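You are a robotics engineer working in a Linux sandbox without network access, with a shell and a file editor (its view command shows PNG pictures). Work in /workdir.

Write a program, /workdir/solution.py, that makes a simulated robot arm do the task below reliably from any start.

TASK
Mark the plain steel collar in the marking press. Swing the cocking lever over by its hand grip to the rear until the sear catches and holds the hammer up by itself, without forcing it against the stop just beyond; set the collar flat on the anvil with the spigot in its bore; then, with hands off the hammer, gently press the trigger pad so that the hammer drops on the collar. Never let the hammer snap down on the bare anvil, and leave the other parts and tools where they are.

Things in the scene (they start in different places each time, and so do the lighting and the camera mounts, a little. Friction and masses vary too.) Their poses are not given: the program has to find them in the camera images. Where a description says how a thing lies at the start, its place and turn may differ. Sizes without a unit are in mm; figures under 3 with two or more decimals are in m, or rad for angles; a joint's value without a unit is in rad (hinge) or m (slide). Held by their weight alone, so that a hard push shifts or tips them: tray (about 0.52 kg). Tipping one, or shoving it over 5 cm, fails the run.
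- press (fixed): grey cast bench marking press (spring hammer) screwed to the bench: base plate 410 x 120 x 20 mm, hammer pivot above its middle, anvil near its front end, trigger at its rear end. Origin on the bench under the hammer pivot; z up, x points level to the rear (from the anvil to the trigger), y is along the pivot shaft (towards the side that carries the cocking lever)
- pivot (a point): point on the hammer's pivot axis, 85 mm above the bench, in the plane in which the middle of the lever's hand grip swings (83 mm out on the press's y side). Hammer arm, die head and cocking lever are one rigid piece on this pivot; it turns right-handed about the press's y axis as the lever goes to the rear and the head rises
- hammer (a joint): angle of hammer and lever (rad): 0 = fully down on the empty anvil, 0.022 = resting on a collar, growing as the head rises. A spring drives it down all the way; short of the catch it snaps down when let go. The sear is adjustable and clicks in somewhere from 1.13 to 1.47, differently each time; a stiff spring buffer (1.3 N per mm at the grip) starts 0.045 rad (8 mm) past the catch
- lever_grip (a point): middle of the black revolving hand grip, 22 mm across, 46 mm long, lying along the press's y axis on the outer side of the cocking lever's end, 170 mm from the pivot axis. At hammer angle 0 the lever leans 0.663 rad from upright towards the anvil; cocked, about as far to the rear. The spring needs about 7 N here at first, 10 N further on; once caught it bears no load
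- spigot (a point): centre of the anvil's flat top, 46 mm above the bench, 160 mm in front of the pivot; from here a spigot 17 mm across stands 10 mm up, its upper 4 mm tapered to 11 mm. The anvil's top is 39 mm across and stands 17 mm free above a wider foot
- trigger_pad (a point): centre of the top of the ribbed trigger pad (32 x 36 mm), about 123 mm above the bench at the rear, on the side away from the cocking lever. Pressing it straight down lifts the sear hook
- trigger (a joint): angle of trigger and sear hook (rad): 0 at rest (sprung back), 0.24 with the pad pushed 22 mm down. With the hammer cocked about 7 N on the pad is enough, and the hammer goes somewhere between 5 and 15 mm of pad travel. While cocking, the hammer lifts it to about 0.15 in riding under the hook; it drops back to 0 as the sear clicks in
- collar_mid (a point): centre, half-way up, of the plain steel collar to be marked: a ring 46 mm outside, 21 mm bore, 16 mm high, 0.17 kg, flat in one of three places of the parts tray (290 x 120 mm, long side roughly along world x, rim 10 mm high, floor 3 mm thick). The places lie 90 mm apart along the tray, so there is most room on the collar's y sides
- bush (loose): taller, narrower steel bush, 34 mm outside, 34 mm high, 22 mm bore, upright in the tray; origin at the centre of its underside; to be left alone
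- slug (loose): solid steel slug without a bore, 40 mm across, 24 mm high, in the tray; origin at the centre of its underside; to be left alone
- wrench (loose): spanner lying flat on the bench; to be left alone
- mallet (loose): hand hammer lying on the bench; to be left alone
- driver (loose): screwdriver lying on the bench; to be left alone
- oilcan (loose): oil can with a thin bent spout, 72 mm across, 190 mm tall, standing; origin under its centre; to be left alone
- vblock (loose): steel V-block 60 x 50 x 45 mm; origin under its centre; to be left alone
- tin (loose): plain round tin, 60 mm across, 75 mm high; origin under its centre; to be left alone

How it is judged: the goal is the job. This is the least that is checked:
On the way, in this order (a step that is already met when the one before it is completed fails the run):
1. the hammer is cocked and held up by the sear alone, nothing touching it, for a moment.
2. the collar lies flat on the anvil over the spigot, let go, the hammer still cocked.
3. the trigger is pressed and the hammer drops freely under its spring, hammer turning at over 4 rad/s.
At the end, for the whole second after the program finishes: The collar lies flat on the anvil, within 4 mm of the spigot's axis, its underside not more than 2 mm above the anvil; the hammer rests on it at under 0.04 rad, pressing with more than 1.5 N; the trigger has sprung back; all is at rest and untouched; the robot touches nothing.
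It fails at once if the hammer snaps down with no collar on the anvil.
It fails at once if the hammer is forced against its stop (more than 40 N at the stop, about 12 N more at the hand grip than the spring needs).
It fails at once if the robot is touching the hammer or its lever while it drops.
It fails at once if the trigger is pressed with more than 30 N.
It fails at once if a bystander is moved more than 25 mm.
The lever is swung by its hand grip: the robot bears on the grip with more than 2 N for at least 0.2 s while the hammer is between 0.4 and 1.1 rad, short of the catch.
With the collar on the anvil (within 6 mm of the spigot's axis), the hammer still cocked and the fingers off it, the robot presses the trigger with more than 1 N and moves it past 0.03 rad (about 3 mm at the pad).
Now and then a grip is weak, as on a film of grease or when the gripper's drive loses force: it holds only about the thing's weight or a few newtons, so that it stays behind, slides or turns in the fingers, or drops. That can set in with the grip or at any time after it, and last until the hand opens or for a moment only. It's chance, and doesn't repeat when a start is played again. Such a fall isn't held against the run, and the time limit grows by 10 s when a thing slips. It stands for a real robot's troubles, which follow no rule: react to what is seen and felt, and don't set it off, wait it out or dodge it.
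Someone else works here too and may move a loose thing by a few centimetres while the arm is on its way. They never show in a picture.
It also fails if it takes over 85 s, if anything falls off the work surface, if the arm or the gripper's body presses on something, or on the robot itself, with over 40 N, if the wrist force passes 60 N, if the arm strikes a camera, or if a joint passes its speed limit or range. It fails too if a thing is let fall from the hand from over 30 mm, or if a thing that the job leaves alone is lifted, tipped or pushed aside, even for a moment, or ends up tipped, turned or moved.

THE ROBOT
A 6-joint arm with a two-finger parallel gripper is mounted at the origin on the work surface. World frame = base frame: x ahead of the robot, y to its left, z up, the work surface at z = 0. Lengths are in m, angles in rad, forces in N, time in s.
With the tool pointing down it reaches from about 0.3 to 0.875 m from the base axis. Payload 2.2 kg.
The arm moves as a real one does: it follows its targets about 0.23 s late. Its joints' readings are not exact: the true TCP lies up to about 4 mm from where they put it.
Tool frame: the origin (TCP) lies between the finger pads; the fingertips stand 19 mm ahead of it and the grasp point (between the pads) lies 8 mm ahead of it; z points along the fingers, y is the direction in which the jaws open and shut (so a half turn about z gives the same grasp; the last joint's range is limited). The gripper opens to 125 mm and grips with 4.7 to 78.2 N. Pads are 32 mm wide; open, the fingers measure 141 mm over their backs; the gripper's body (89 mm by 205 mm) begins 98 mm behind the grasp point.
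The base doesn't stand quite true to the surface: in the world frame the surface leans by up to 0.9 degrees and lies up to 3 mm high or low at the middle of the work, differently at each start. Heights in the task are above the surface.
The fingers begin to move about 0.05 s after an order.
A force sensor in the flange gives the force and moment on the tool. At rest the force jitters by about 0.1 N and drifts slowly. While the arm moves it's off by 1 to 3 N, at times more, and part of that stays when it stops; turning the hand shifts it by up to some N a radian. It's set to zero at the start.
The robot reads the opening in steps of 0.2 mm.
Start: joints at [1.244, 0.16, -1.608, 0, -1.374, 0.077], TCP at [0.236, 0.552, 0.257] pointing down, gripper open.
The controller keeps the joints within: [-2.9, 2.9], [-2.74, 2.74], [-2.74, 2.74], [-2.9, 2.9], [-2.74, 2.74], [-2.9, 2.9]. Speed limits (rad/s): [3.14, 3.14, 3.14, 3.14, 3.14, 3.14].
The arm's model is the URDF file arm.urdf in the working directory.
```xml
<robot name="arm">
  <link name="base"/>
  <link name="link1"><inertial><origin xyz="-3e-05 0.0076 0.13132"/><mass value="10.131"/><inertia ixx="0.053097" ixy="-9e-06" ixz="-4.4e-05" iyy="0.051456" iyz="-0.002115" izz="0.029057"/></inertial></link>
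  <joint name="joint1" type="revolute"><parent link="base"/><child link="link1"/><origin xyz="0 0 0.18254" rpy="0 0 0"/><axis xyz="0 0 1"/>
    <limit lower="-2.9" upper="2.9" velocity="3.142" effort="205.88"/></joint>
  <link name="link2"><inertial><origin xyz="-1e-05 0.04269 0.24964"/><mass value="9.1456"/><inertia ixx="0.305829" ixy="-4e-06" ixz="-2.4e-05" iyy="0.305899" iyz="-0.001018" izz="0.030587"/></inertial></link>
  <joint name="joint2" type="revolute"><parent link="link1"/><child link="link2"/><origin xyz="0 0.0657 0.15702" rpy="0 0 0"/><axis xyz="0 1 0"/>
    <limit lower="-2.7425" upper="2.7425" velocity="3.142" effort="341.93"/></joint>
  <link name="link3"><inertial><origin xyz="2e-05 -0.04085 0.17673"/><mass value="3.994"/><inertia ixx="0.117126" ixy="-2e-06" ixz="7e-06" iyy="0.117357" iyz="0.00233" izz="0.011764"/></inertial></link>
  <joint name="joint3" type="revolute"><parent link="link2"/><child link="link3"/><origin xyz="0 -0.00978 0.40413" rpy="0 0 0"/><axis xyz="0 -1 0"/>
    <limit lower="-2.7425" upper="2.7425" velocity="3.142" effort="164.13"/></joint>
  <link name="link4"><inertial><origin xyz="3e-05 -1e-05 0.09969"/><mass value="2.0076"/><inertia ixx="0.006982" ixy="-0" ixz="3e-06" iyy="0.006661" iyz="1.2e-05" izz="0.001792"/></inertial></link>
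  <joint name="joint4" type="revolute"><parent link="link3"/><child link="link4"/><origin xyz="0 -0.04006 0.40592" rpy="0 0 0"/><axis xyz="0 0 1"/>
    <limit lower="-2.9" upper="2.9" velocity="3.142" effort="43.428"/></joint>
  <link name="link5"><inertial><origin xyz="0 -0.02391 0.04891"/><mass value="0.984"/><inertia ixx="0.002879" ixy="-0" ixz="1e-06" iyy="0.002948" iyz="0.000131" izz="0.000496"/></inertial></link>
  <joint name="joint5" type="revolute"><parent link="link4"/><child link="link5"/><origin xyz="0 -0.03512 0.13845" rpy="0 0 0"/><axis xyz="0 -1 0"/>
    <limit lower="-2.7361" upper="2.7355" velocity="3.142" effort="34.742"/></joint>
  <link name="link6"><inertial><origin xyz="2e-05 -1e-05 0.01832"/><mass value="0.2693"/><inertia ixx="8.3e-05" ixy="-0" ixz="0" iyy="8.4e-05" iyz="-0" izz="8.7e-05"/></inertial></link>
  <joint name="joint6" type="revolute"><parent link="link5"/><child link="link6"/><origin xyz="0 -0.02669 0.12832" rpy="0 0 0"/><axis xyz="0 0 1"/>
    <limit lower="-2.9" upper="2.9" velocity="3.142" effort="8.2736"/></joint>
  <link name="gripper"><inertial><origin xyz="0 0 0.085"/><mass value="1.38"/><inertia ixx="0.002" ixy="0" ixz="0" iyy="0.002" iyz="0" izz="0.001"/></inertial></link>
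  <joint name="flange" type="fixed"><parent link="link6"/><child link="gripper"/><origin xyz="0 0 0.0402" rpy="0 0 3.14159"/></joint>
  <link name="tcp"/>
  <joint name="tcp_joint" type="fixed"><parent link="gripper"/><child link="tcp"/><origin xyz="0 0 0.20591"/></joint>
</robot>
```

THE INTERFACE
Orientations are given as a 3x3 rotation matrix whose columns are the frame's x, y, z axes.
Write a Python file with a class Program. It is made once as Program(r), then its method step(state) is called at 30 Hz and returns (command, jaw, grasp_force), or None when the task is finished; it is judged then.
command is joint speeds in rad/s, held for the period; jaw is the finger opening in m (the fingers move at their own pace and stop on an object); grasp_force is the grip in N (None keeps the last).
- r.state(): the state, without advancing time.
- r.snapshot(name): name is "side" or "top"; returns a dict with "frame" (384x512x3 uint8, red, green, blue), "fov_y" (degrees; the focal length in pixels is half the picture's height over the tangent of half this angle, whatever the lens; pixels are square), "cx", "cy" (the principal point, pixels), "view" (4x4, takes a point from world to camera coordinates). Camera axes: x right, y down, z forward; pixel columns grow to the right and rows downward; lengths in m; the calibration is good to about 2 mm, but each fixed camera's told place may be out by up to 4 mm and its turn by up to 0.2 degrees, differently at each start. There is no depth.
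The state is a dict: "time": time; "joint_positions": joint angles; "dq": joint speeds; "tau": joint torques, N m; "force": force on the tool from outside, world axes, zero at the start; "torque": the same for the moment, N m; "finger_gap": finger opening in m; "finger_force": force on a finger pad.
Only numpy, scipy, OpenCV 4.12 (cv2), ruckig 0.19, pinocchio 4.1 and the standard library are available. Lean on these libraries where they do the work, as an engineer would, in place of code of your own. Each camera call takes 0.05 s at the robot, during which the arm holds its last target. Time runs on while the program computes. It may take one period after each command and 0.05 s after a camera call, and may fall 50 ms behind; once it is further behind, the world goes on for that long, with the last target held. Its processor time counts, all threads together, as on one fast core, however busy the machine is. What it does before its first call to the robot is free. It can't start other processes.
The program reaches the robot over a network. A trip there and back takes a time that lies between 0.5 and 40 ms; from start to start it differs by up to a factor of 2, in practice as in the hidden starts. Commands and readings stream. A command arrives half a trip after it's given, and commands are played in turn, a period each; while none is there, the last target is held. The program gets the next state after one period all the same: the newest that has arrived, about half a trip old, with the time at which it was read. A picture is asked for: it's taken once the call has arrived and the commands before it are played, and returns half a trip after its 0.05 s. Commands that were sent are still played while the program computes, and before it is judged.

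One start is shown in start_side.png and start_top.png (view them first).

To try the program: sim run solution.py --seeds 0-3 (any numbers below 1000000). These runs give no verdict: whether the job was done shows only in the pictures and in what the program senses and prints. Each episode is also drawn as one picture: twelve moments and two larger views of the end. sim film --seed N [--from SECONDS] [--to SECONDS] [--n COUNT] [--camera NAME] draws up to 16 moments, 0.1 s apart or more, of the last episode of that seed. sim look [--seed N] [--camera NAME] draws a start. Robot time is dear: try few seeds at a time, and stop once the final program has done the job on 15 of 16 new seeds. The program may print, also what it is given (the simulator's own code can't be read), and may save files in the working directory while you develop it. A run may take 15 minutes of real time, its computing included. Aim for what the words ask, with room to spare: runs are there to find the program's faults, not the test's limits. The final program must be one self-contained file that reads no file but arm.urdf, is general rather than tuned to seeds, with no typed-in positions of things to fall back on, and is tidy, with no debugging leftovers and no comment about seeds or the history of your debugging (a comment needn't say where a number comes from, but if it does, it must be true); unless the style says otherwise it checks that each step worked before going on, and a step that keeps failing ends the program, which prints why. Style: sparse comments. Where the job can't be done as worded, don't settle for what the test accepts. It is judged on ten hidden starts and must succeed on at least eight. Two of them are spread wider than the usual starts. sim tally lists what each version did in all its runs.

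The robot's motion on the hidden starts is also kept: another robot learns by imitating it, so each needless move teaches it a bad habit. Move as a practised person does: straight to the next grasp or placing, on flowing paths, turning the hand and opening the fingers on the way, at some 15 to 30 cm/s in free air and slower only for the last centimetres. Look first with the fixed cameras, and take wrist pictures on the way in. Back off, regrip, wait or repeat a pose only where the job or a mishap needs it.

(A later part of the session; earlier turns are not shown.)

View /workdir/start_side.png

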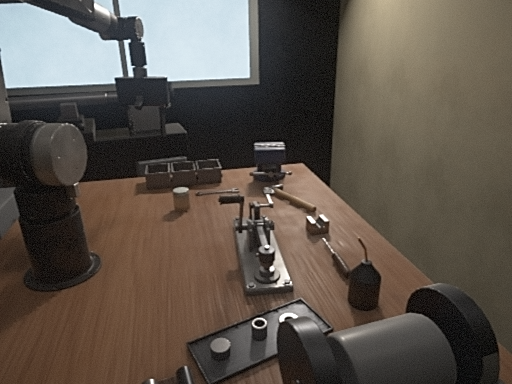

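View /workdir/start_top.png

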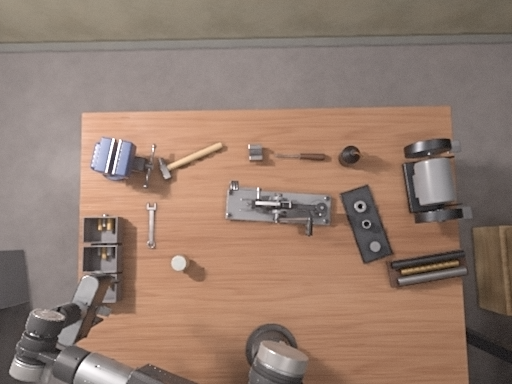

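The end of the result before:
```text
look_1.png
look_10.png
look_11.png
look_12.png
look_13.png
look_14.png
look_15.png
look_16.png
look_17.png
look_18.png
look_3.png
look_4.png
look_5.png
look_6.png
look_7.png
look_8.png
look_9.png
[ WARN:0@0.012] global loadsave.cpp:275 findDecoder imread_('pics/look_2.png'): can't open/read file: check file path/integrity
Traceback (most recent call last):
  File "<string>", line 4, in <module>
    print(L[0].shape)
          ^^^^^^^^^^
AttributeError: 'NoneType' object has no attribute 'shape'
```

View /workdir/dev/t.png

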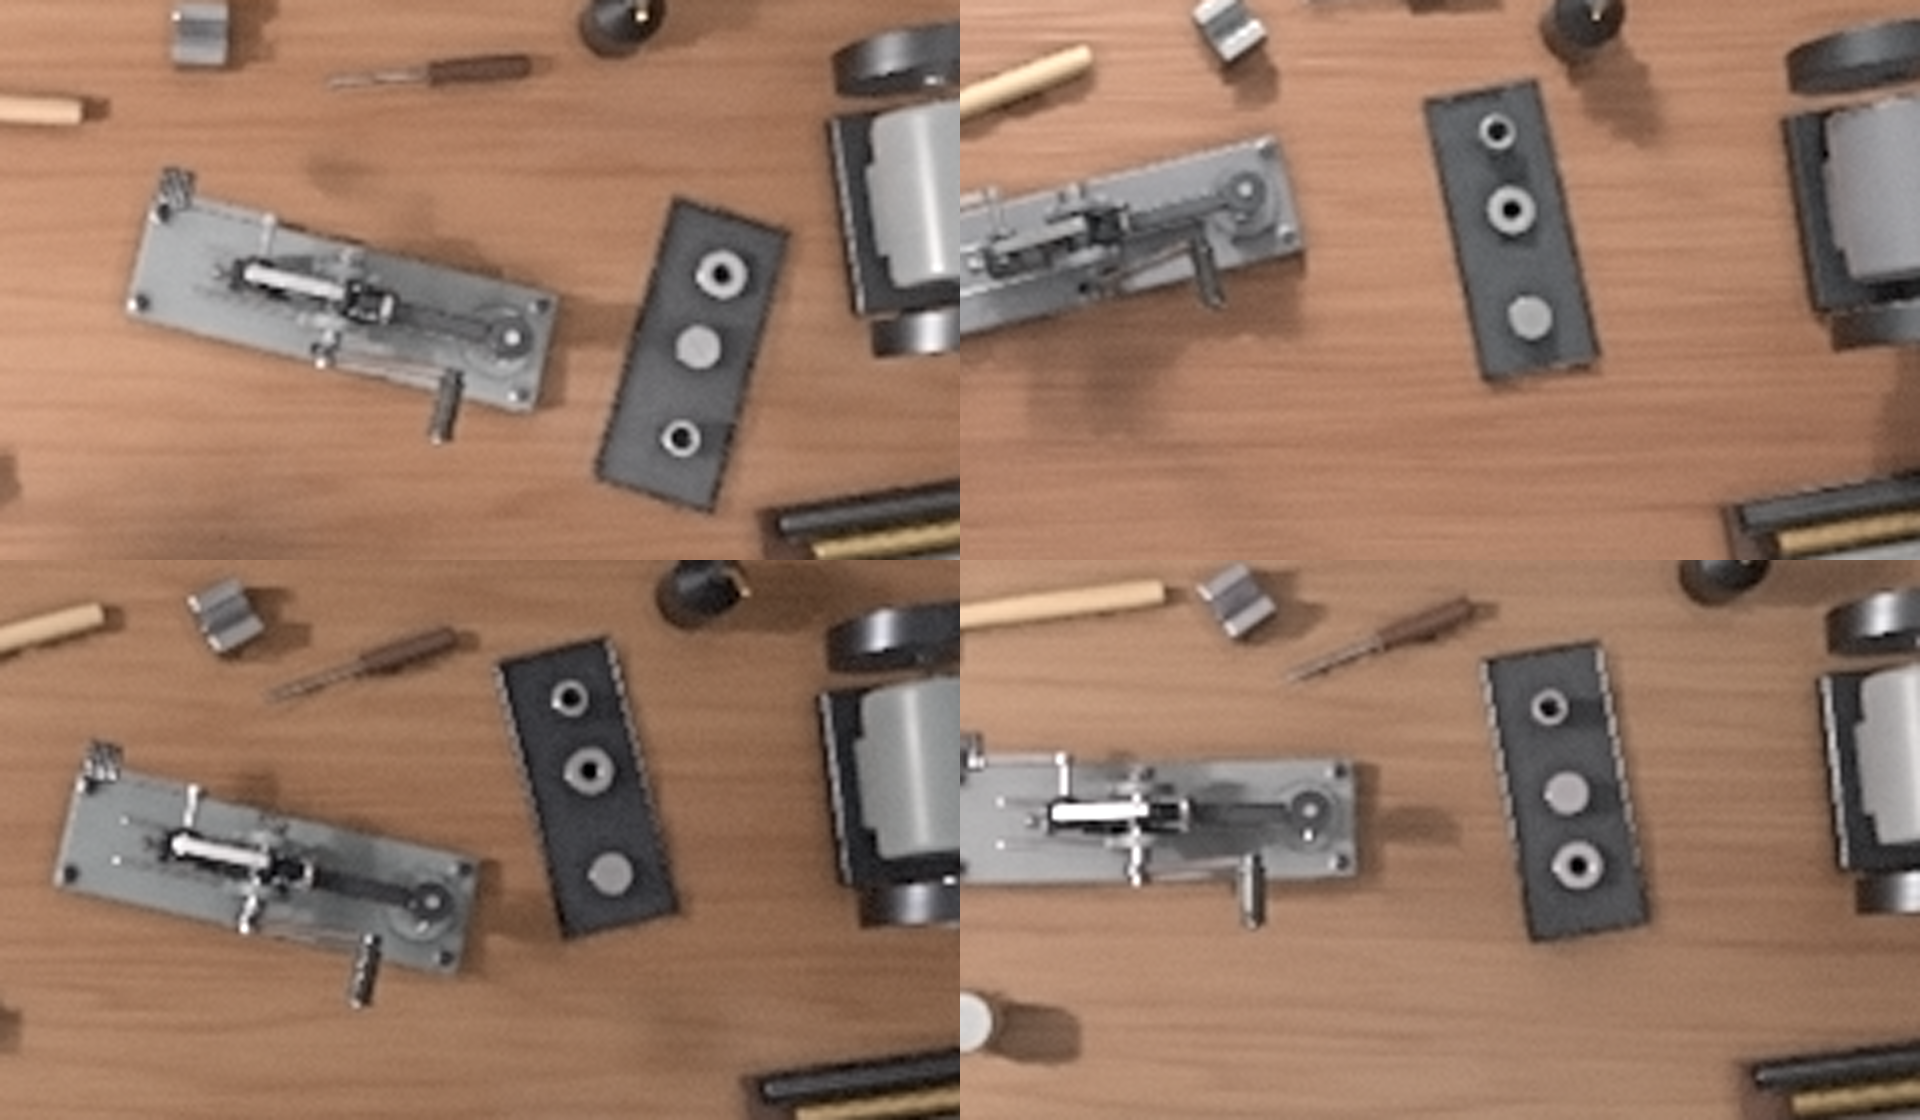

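```bash
cd /workdir; python3 -c "
import cv2,numpy as np
L=[cv2.imread(f'pics/look_{i}.png') for i in range(3,19)]
print(L[0].shape)
cv2.imwrite('dev/t.png',np.vstack([np.hstack(L[i:i+4]) for i in range(0,16,4)]))"
```

View /workdir/dev/t.png

```text
(384, 512, 3)
```

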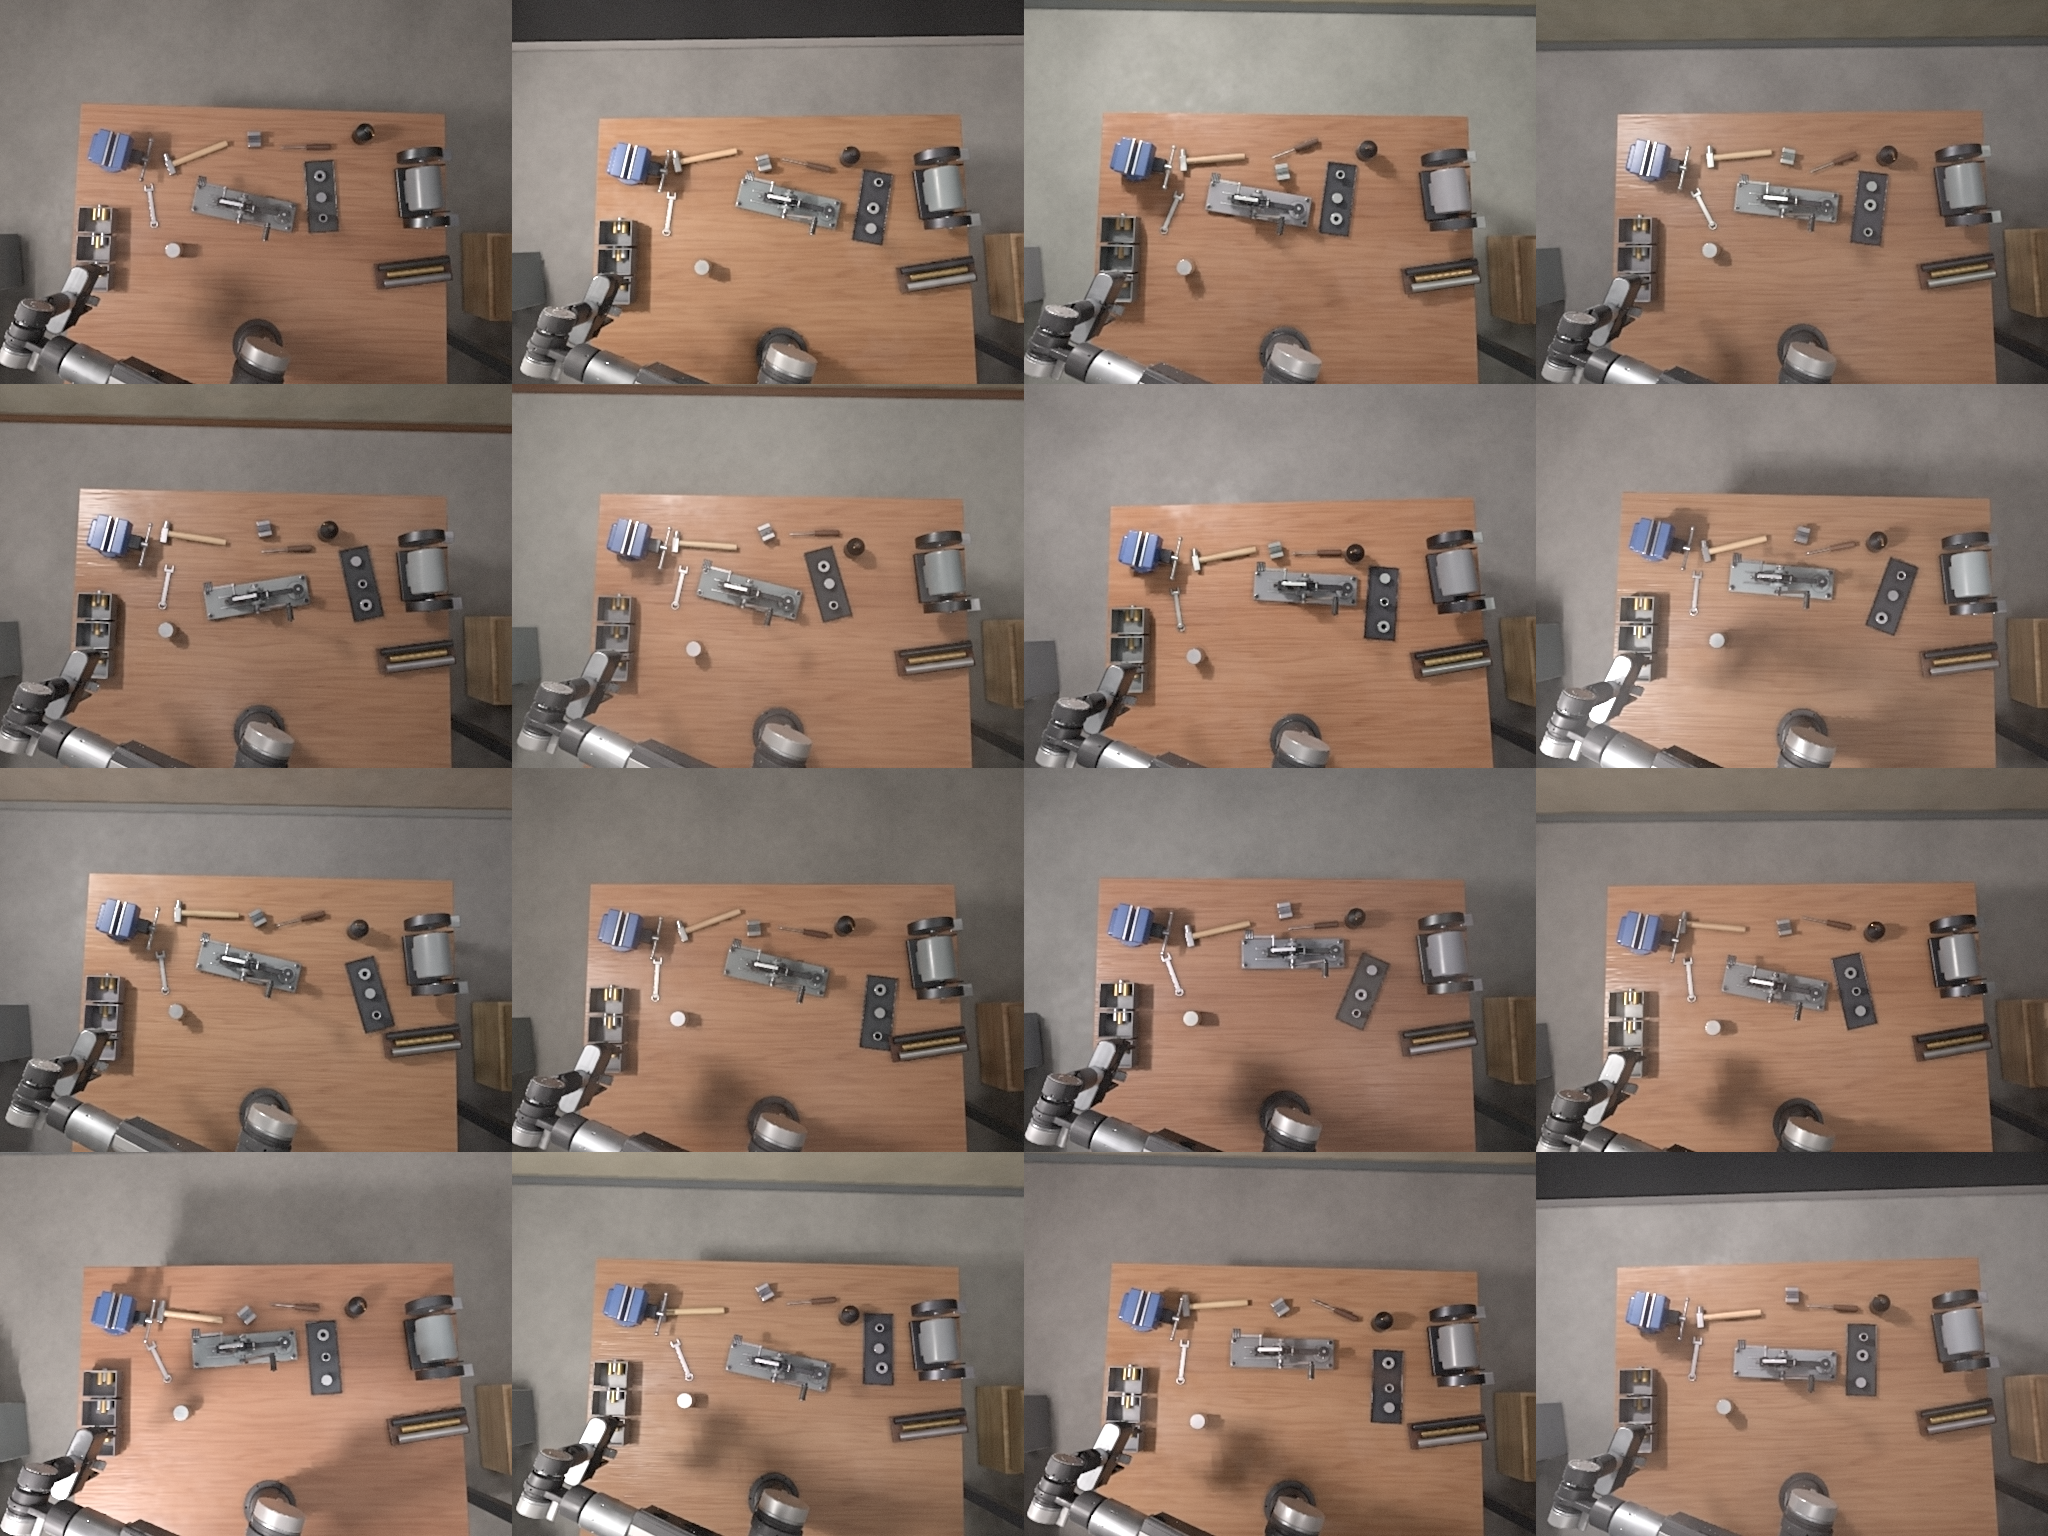

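```bash
cd /workdir; cat > dev/dist.py <<'E'
import cv2,numpy as np,pickle
from scipy.optimize import minimize_scalar
from scipy.ndimage import map_coordinates as mc
f=192/np.tan(np.radians(50.6/2));cx,cy=256.07,202.1
for i in range(3,19):
    im=cv2.imread(f'pics/look_{i}.png').astype(float)
    c=(im[...,2]-im[...,0])/(im.sum(2)+1)
    P=[]
    for u in range(100,430,3):
        col=c[85:128,u-1:u+2].mean(1); a=col[:5].mean(); 
        k=np.argmax(np.convolve(np.diff(col),[1,2,1],'same'))
        if k<4 or k>len(col)-6: continue
        w=col[k-3:k+5]; lo,hi=w[0],w[-1]
        P.append((u,85+k+4.5-((w-lo)/(hi-lo)).sum()))
    P=np.array(P)
    def res(k1):
        x=(P-[cx,cy])/f; x=x*(1-k1*(x**2).sum(1))[:,None]
        ok=np.ones(len(x),bool)
        for _ in range(3):
            p=np.polyfit(x[ok,0],x[ok,1],1); r=(np.polyval(p,x[:,0])-x[:,1])*f; ok=abs(r)<max(.4,2.5*np.median(abs(r)))
        return np.minimum(abs(r),.5).mean()
    ks=np.linspace(-.2,.2,81); e=[res(k) for k in ks]; print(i,ks[np.argmin(e)],min(e),res(0))
d=pickle.load(open('data/s0.pkl','rb'))
cv2.imwrite('dev/s.png',np.hstack([cv2.resize(pickle.load(open(f'data/s{i}.pkl','rb'))['side']['frame'][...,::-1],None,fx=2,fy=2,interpolation=cv2.INTER_CUBIC) for i in (0,3)]))
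im=d['top']['frame'][160:260,210:340].astype(float)
c=(im[...,0]-im[...,2])/(im.sum(2)+1)
cv2.imwrite('dev/t.png',np.hstack([cv2.resize(x,None,fx=7,fy=7,interpolation=0) for x in (np.clip(c*900+40,0,255),im.mean(2))]))
E
python3 dev/dist.py
```

View /workdir/dev/t.png

View /workdir/dev/s.png

```text
3 -0.035 0.15727762333650394 0.20163983686037001
4 0.014999999999999986 0.17759313787341288 0.1802494736192874
5 0.0 0.14208084053194095 0.14208084053194095
6 0.04999999999999999 0.1378539193902778 0.21878285184078253
7 0.07 0.2212456837151974 0.26782422047252513
8 0.05499999999999999 0.22681797995028916 0.25372619830749804
9 -0.015000000000000013 0.16766452899619816 0.17462709408326435
10 -0.09000000000000001 0.24438017661667302 0.32550644192666955
11 0.035 0.13485543872331354 0.1929175554942948
12 0.009999999999999981 0.061646256418522755 0.07030097800598509
13 -0.03 0.18054249731691147 0.23619390457094433
14 -0.020000000000000018 0.1402219864932024 0.1543220465820345
15 -0.06 0.2547735253505121 0.31998040656472887
16 -0.07 0.28270780370336535 0.35315228779549784
17 -0.020000000000000018 0.222118675690925 0.22857714105960356
18 0.01999999999999999 0.16317433848889482 0.18397494983817503
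[ WARN:0@1.093] global loadsave.cpp:1063 imwrite_ Unsupported depth image for selected encoder is fallbacked to CV_8U.
```

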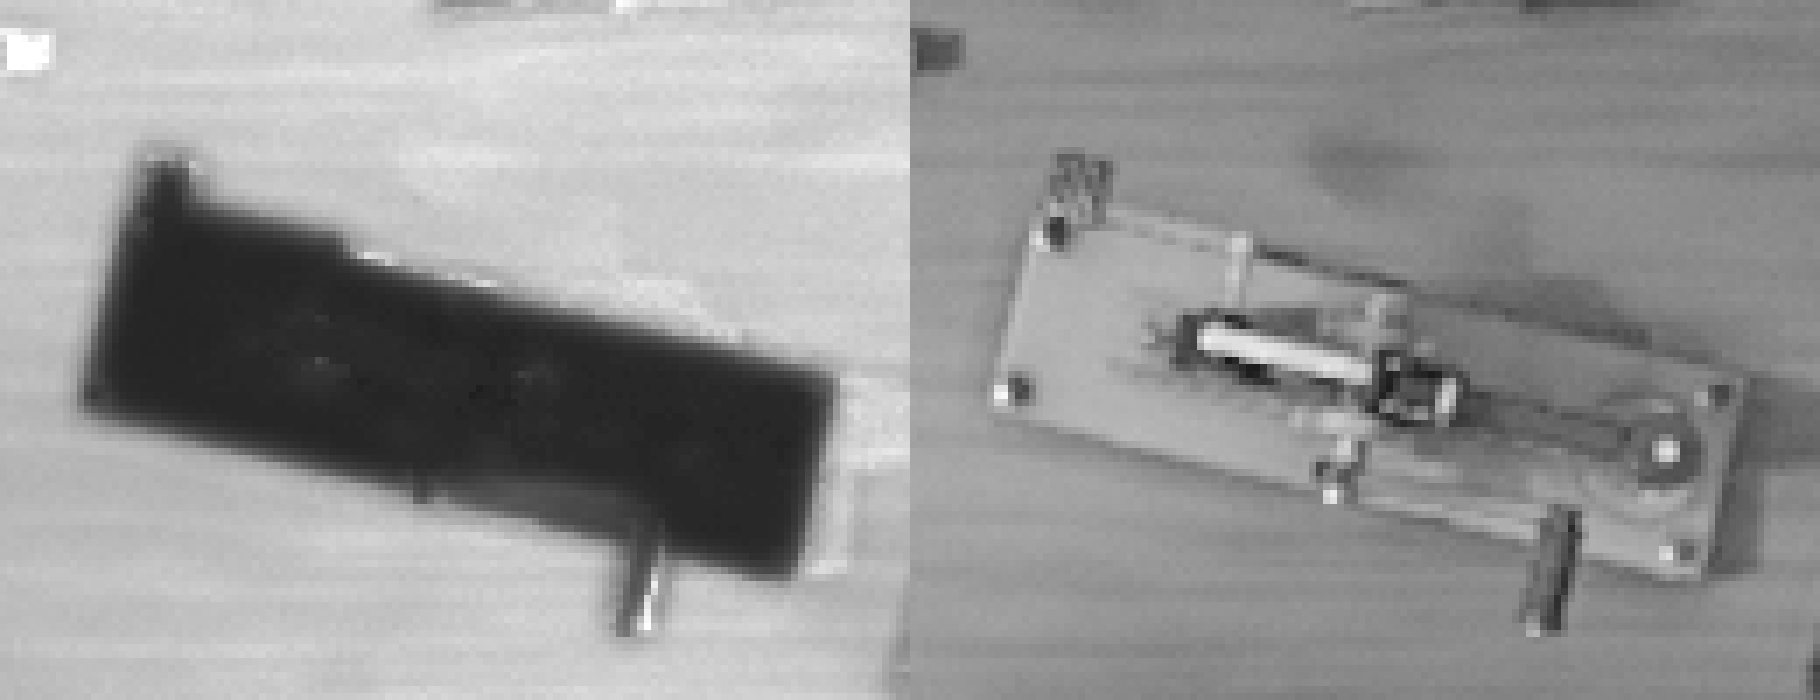

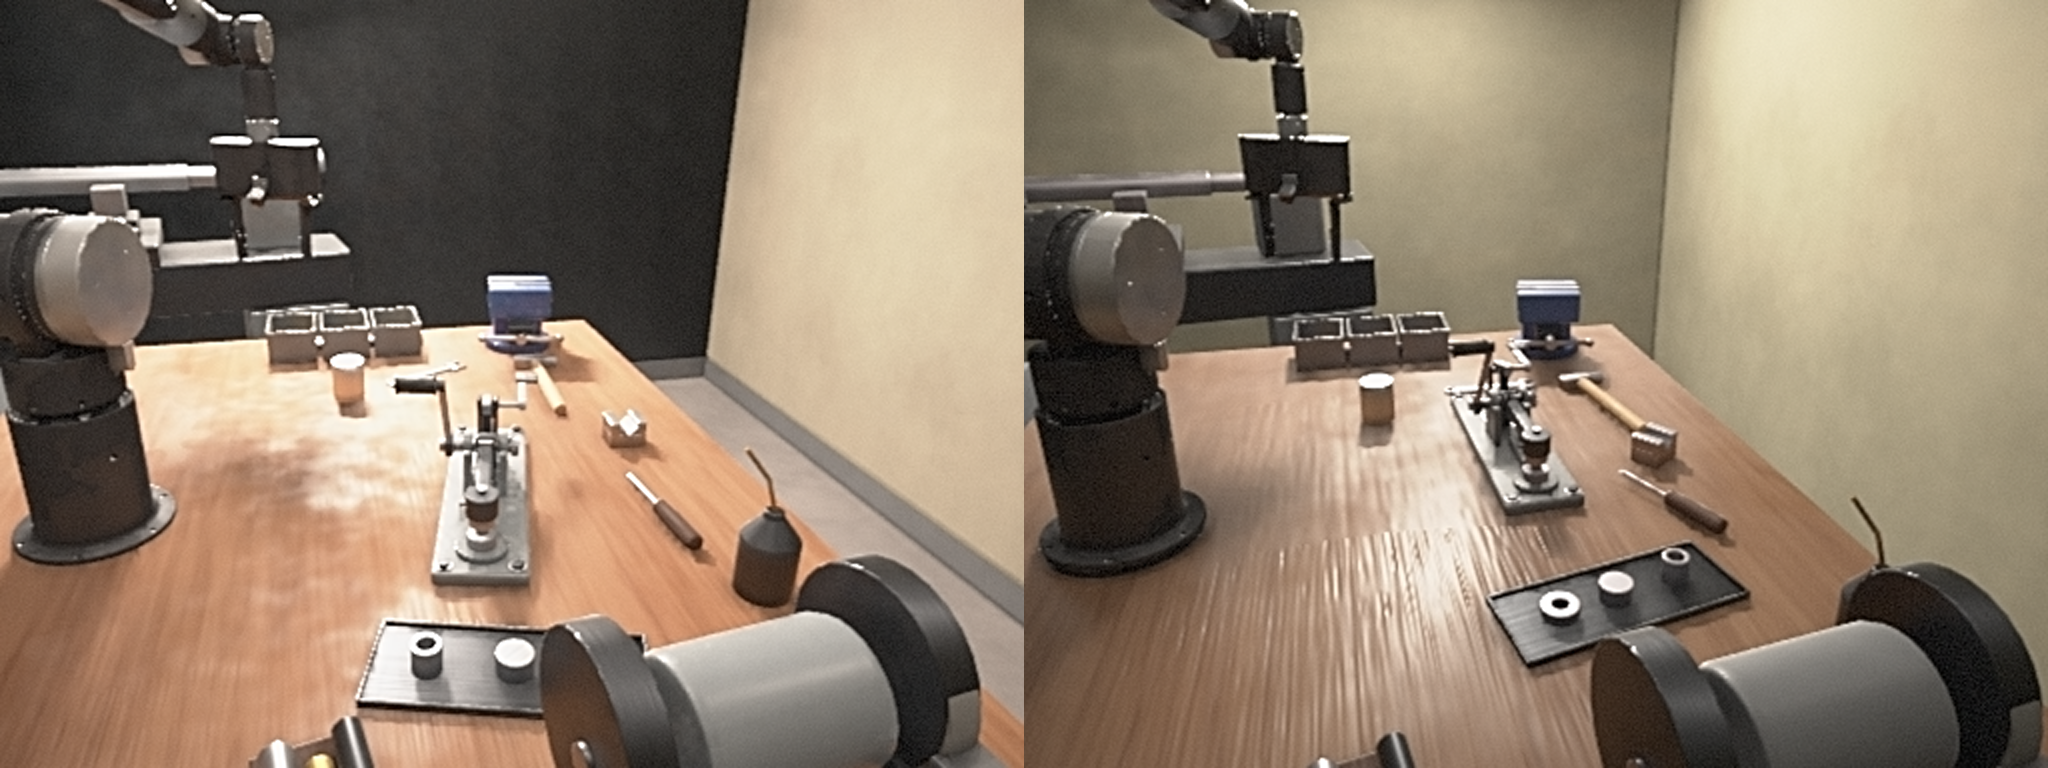

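```bash
cd /workdir; cat > dev/vis.py <<'E'
import cv2
import numpy as np
from scipy.ndimage import map_coordinates
from scipy.optimize import least_squares

cv2.setNumThreads(1)

PLATE = (0.205, 0.060, 0.020)
PIVOT_Z, LEVER_R, LEVER_Y, LEVER_LEAN, GRIP_R = 0.085, 0.170, 0.083, 0.663, 0.011
TRAY = (0.145, 0.060, 0.010)
FLOOR = 0.003
PARTS = {"collar": (0.023, 0.0105, 0.016), "bush": (0.017, 0.011, 0.034), "slug": (0.020, 0.0, 0.024)}


def place(pose, points):
    """Points given in the frame pose = (x, y, yaw), in world axes."""
    c, s = np.cos(pose[2]), np.sin(pose[2])
    return np.asarray(points, float) @ np.array([[c, s, 0], [-s, c, 0], [0, 0, 1]]) + [pose[0], pose[1], 0]


def grip_point(hammer):
    lean = hammer - LEVER_LEAN
    return np.array([LEVER_R * np.sin(lean), LEVER_Y, PIVOT_Z + LEVER_R * np.cos(lean)])


class Picture:
    def __init__(self, shot):
        rgb = shot["frame"].astype(np.float32)
        f = rgb.shape[0] / 2 / np.tan(np.radians(shot["fov_y"]) / 2)
        self.matrix = np.array([[f, 0, shot["cx"]], [0, f, shot["cy"]], [0, 0, 1]]) @ np.asarray(shot["view"])[:3]
        self.eye = np.linalg.inv(shot["view"])[:3, 3]
        self.light = cv2.cvtColor(rgb, cv2.COLOR_RGB2GRAY)
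        self.warmth = rgb[..., 0] - rgb[..., 2]
        tint = self.warmth / (self.light + 20)
        h, w = tint.shape
        self.foreign = np.clip(1.5 - 2 * tint / np.percentile(tint[h // 2:, w // 4:3 * w // 4], 65), 0, 1).astype(np.float32)

    def project(self, points):
        p = np.asarray(points) @ self.matrix[:, :3].T + self.matrix[:, 3]
        return p[..., :2] / p[..., 2:]

    def sample(self, layer, pixels):
        return map_coordinates(layer, [pixels[..., 1], pixels[..., 0]], order=1, mode="nearest")

    def plan(self, layer, centre, half, z, step):
        """The layer seen from above on the plane at height z: columns along x, rows along y; and its corner."""
        corner = np.asarray(centre[:2]) - half
        grid = np.array([[step, 0, corner[0]], [0, step, corner[1]], [0, 0, z], [0, 0, 1]])
        size = tuple(int(n) for n in np.round(2 * np.asarray(half) * np.ones(2) / step) + 1)
        return cv2.warpPerspective(layer, self.matrix @ grid, size, flags=cv2.INTER_CUBIC | cv2.WARP_INVERSE_MAP,
                                   borderMode=cv2.BORDER_REPLICATE), corner


def search_slab(top, box, yaws, centre, half, hide=None):
    step = 0.006
    plan, corner = top.plan(top.foreign, centre, half, box[2], step)
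    n = int(np.hypot(box[0], box[1]) / step) + 5
    y, x = np.mgrid[-n:n + 1, -n:n + 1] * step
    best = (-1, None)
    for yaw in yaws:
        c, s = np.cos(yaw), np.sin(yaw)
        out = np.maximum(abs(c * x + s * y) - box[0], abs(c * y - s * x) - box[1])
        inside, rim = out < -0.003, (out > 0.004) & (out < 0.022)
        score = cv2.filter2D(plan, -1, (inside / inside.sum() - rim / rim.sum()).astype(np.float32))
        _, peak, _, at = cv2.minMaxLoc(score)
        if peak > best[0]:
            best = (peak, np.r_[corner + np.array(at) * step, yaw])
    return best


def fit_slab(pic, box, pose, free=(0, 1, 2)):
    """Fit a grey slab's outline against the wood; returns the pose and the share of the outline that agrees."""
    points, normals = [], []
    for axis in (0, 1):
        for sign in (-1, 1):
            for t in np.arange(0.008 - box[1 - axis], box[1 - axis] - 0.007, 0.006):
                points.append(np.roll([sign * box[axis], t], axis))
                normals.append(np.roll([sign, 0], axis))
    points, normals = np.array(points), np.c_[normals, np.zeros(len(normals))]
    faces = np.sum((pic.eye - place(pose, np.c_[points, np.zeros(len(points))])) * place((0, 0, pose[2]), normals), 1) > 0
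    points = np.c_[points, np.where(faces, 0.0, box[2])]
    along = np.cross(normals, [0, 0, 0.001])
    offsets = np.arange(-5, 5.01, 0.25)
    pose, free = np.array(pose, float), list(free)
    for _ in range(3):
        at = pic.project(place(pose, points))
        n = (pic.project(place(pose, points + along)) - at)[:, ::-1] * [1, -1]
        n *= np.sign(np.sum(n * (pic.project(place(pose, points + 0.001 * normals)) - at), 1))[:, None]
        n /= np.linalg.norm(n, axis=1)[:, None]
        profile = pic.sample(pic.warmth, at[:, None] + offsets[:, None] * n[:, None])
        rise = np.diff(profile, axis=1)
        weight = np.clip(rise - 0.4 * rise.max(1, keepdims=True), 0, None) + 1e-9
        edge = weight @ (offsets[1:] - 0.125) / weight.sum(1)
        seen = profile[:, -1] - profile[:, 0] > 10
        if seen.sum() < 20:
            return pose, 0.0

        def misfit(p):
            pose[free] = p[:-1]
            return (np.sum((pic.project(place(pose, points)) - at) * n, 1) + p[-1] - edge)[seen]

        fit = least_squares(misfit, np.r_[pose[free], 0], loss="cauchy", f_scale=0.25, x_scale=[0.004] * len(free) + [1], max_nfev=12)
        pose[free] = fit.x[:-1]
    fit_slab.dbg=(fit.x[-1], at+edge[:,None]*n, seen, fit.fun)
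    return pose, np.sum(abs(fit.fun) < 0.6) / len(points)


def match_part(pic, name, centre, half):
    """Best likeness to the part's bright top face within a window, and where."""
    outer, bore, height = PARTS[name]
    step, reach = 0.001, 0.029
    plan, corner = pic.plan(pic.light, centre, np.asarray(half) + reach, FLOOR + height, step)
    r = np.hypot(*np.mgrid[-29:30, -29:30]) * step
    face = cv2.GaussianBlur(((r < outer) & (r >= bore)).astype(np.float32), (0, 0), 1.5)
    score = cv2.matchTemplate(plan, face, cv2.TM_CCOEFF_NORMED)
    _, peak, _, (u, v) = cv2.minMaxLoc(score)
    return peak, corner + reach + np.array([u, v]) * step
E
cat > dev/tv.py <<'E'
import sys,pickle,time; sys.path.insert(0,'dev')
from vis import *
np.set_printoptions(precision=4,suppress=True)
base=pickle.load(open('data/s0.pkl','rb'))
D=[pickle.load(open(f'data/s{i}.pkl','rb')) for i in range(4)]
D+=[{'top':dict(base['top'],frame=cv2.imread(f'pics/look_{i}.png')[...,::-1])} for i in range(3,19)]
ims=[];ss=[]
for d in D:
    t=time.time();top=Picture(d['top'])
    sc,p=search_slab(top,PLATE,np.pi/2+np.arange(-.7,.71,.07),(.53,0),(.33,.5))
    p,q=fit_slab(top,PLATE,p); b=fit_slab.dbg[0]
    st,tr=search_slab(top,TRAY,np.arange(-.7,.71,.07),(.53,-.3),(.35,.35)); tr,qt=fit_slab(top,TRAY,tr)
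    m={n:match_part(top,n,tr,(.16,.1)) for n in PARTS}
    print('%.2f'%sc,p,'%.2f %.2f'%(q,b),'| %.2f'%st,tr,'%.2f'%qt,[('%.2f'%a,b) for a,b in m.values()],'%.2fs'%(time.time()-t))
    if 'side' in d:
        side=Picture(d['side']); p2,q2=fit_slab(side,PLATE,p); print('   side',(p2-p)*1e3,q2,fit_slab.dbg[0],side.eye,top.eye,match_part(side,'collar',m['collar'][1],.05))
        im=cv2.resize(d['side']['frame'],None,fx=5,fy=5,interpolation=cv2.INTER_CUBIC)
        for e in fit_slab.dbg[1][fit_slab.dbg[2]]: cv2.circle(im,tuple(int(x) for x in e*5+2),1,(0,0,255),-1)
        for z in (0,.02): cv2.polylines(im,[(side.project(place(p2,[[a*.205,b*.06,z] for a,b in((1,1),(1,-1),(-1,-1),(-1,1))]))*5+2).astype(np.int32)],True,(0,255,0))
        cv2.circle(im,tuple(int(x) for x in side.project(place(p2,grip_point(0)))*5+2),3,(255,0,0),-1)
        ss.append(im[800:1550,950:1550])
    # press-frame rectified at pad height
    g=np.stack(np.meshgrid(np.arange(.12,.24,.0005),np.arange(-.12,0,.0005),[.123]),-1)[:,:,0]
    ims.append(top.sample(top.light,top.project(place(p,g))))
cv2.imwrite('dev/s.png',np.hstack(ss)[...,::-1])
ims[-1]=np.mean(ims,0)
cv2.imwrite('dev/t.png',np.vstack([np.hstack(ims[i:i+5]) for i in range(0,20,5)]).astype(np.uint8))
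E
python3 dev/tv.py
```

View /workdir/dev/t.png

View /workdir/dev/s.png

```text
0.92 [ 0.5317 -0.0511  1.3235] 0.86 0.24 | 0.95 [ 0.4815 -0.3949 -0.3095] 1.00 [('0.94', array([ 0.5585, -0.4229])), ('0.84', array([ 0.3995, -0.3739])), ('0.97', array([ 0.4875, -0.3959]))] 0.11s
   side [-3.8256 -2.8086  5.2467] 0.8095238095238095 -0.12658431514360227 [ 0.3243 -1.0086  0.5699] [0.4178 0.0128 1.6054] (0.47633621096611023, array([ 0.5855, -0.4729]))
0.90 [0.5961 0.1693 1.7955] 0.86 0.04 | 0.95 [ 0.6015 -0.2495  0.1776] 0.95 [('0.94', array([ 0.6195, -0.2485])), ('0.82', array([ 0.6955, -0.2345])), ('0.96', array([ 0.5115, -0.2615]))] 0.09s
   side [  3.962  -14.5718  -2.7827] 0.6488095238095238 -0.8304021585907497 [ 0.331  -0.9888  0.5937] [0.4226 0.0374 1.6272] (0.9547350406646729, array([ 0.6225, -0.2655]))
0.93 [0.5267 0.0198 1.3639] 0.86 0.19 | 0.96 [ 0.619  -0.3015  0.2462] 1.00 [('0.93', array([ 0.633 , -0.3005])), ('0.88', array([ 0.703 , -0.2785])), ('0.97', array([ 0.53  , -0.3205]))] 0.12s
   side [-5.3705 -3.6699  9.7613] 0.7916666666666666 -0.49818933899962764 [ 0.3178 -0.9929  0.5995] [0.4078 0.037  1.6276] (0.9003565311431885, array([ 0.628 , -0.3035]))
0.90 [0.5505 0.1254 1.609 ] 0.85 0.14 | 0.96 [ 0.5913 -0.2887  0.1833] 1.00 [('0.94', array([ 0.5163, -0.2987])), ('0.88', array([ 0.6703, -0.2667])), ('0.97', array([ 0.5873, -0.2857]))] 0.16s
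   side [  1.4036 -17.2453 -13.8114] 0.4880952380952381 -0.9472554449942694 [ 0.2952 -0.9844  0.5649] [0.4011 0.03   1.6252] (0.8945534229278564, array([ 0.5133, -0.3047]))
0.93 [0.5662 0.0703 1.3609] 0.78 -0.27 | 0.93 [ 0.6128 -0.2336  0.0533] 0.85 [('0.92', array([ 0.6898, -0.2276])), ('0.84', array([ 0.5218, -0.2336])), ('0.97', array([ 0.6038, -0.2296]))] 0.17s
0.90 [ 0.5813 -0.0534  1.335 ] 0.76 -0.22 | 0.95 [ 0.5646 -0.3876 -0.1854] 0.86 [('0.94', array([ 0.5606, -0.3866])), ('0.89', array([ 0.6606, -0.4066])), ('0.98', array([ 0.4816, -0.3736]))] 0.18s
0.92 [0.5802 0.108  1.3988] 0.80 0.15 | 0.95 [ 0.6001 -0.2045 -0.144 ] 1.00 [('0.96', array([ 0.5201, -0.1945])), ('0.91', array([ 0.6921, -0.2115])), ('0.97', array([ 0.6011, -0.1985]))] 0.18s
0.93 [0.587  0.0451 1.4539] 0.84 -0.04 | 0.95 [ 0.5611 -0.2802 -0.137 ] 0.86 [('0.95', array([ 0.5741, -0.2822])), ('0.89', array([ 0.4671, -0.2672])), ('0.98', array([ 0.6471, -0.2882]))] 0.15s
0.94 [0.544  0.0202 1.726 ] 0.67 0.19 | 0.94 [ 0.5965 -0.3909  0.1923] 1.00 [('0.94', array([ 0.5105, -0.4029])), ('0.90', array([ 0.5915, -0.3889])), ('0.98', array([ 0.6825, -0.3689]))] 0.10s
0.92 [0.559  0.0982 1.3211] 0.82 -0.04 | 0.87 [ 0.5953 -0.2116  0.2572] 1.00 [('0.97', array([ 0.6643, -0.1956])), ('0.90', array([ 0.5093, -0.2276])), ('0.98', array([ 0.5953, -0.2146]))] 0.10s
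0.91 [ 0.5788 -0.0747  1.5075] 0.76 -0.02 | 0.93 [ 0.5188 -0.3753 -0.0962] 1.00 [('0.95', array([ 0.4268, -0.3763])), ('0.83', array([ 0.5218, -0.3783])), ('0.98', array([ 0.6148, -0.3863]))] 0.09s
0.90 [0.6113 0.0657 1.4793] 0.86 0.14 | 0.92 [ 0.5466 -0.3701 -0.3749] 1.00 [('0.95', array([ 0.4596, -0.3221])), ('0.89', array([ 0.6236, -0.4001])), ('0.98', array([ 0.5466, -0.3681]))] 0.09s
0.92 [0.6022 0.0552 1.331 ] 0.79 -0.08 | 0.93 [ 0.4888 -0.4214  0.2585] 0.90 [('0.94', array([ 0.5698, -0.4004])), ('0.88', array([ 0.4088, -0.4354])), ('0.98', array([ 0.4928, -0.4174]))] 0.09s
0.91 [ 0.5819 -0.0073  1.3429] 0.80 -0.25 | 0.92 [ 0.4202 -0.4062 -0.1354] 0.80 [('0.93', array([ 0.5072, -0.4112])), ('0.87', array([ 0.3292, -0.3912])), ('0.98', array([ 0.4172, -0.4052]))] 0.10s
0.90 [ 0.6532 -0.0267  1.5742] 0.86 -0.30 | 0.88 [ 0.5045 -0.3003 -0.4157] 0.91 [('0.94', array([ 0.4895, -0.2903])), ('0.85', array([ 0.4165, -0.2673])), ('0.98', array([ 0.5835, -0.3333]))] 0.09s
0.95 [0.5226 0.0915 1.3772] 0.86 0.07 | 0.94 [ 0.5047 -0.219   0.211 ] 0.95 [('0.95', array([ 0.5747, -0.204 ])), ('0.89', array([ 0.5017, -0.223 ])), ('0.98', array([ 0.4257, -0.239 ]))] 0.09s
0.92 [0.6084 0.0699 1.6478] 0.88 0.17 | 0.97 [ 0.5738 -0.2422  0.0576] 1.00 [('0.96', array([ 0.6618, -0.2402])), ('0.88', array([ 0.5718, -0.2462])), ('0.97', array([ 0.4828, -0.2482]))] 0.10s
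0.92 [ 0.5383 -0.0133  1.3498] 0.74 -0.18 | 0.95 [ 0.6076 -0.412  -0.0388] 0.88 [('0.94', array([ 0.5306, -0.419 ])), ('0.90', array([ 0.6856, -0.411 ])), ('0.97', array([ 0.6056, -0.408 ]))] 0.10s
0.90 [0.5916 0.0156 1.54  ] 0.86 -0.08 | 0.91 [ 0.4573 -0.3945 -0.0597] 0.86 [('0.96', array([ 0.5493, -0.3985])), ('0.92', array([ 0.4503, -0.3945])), ('0.98', array([ 0.3763, -0.3935]))] 0.09s
0.93 [0.5487 0.0536 1.5232] 0.64 0.02 | 0.92 [ 0.566  -0.2493 -0.0368] 0.85 [('0.95', array([ 0.581 , -0.2513])), ('0.88', array([ 0.651 , -0.2543])), ('0.98', array([ 0.474 , -0.2413]))] 0.09s
```

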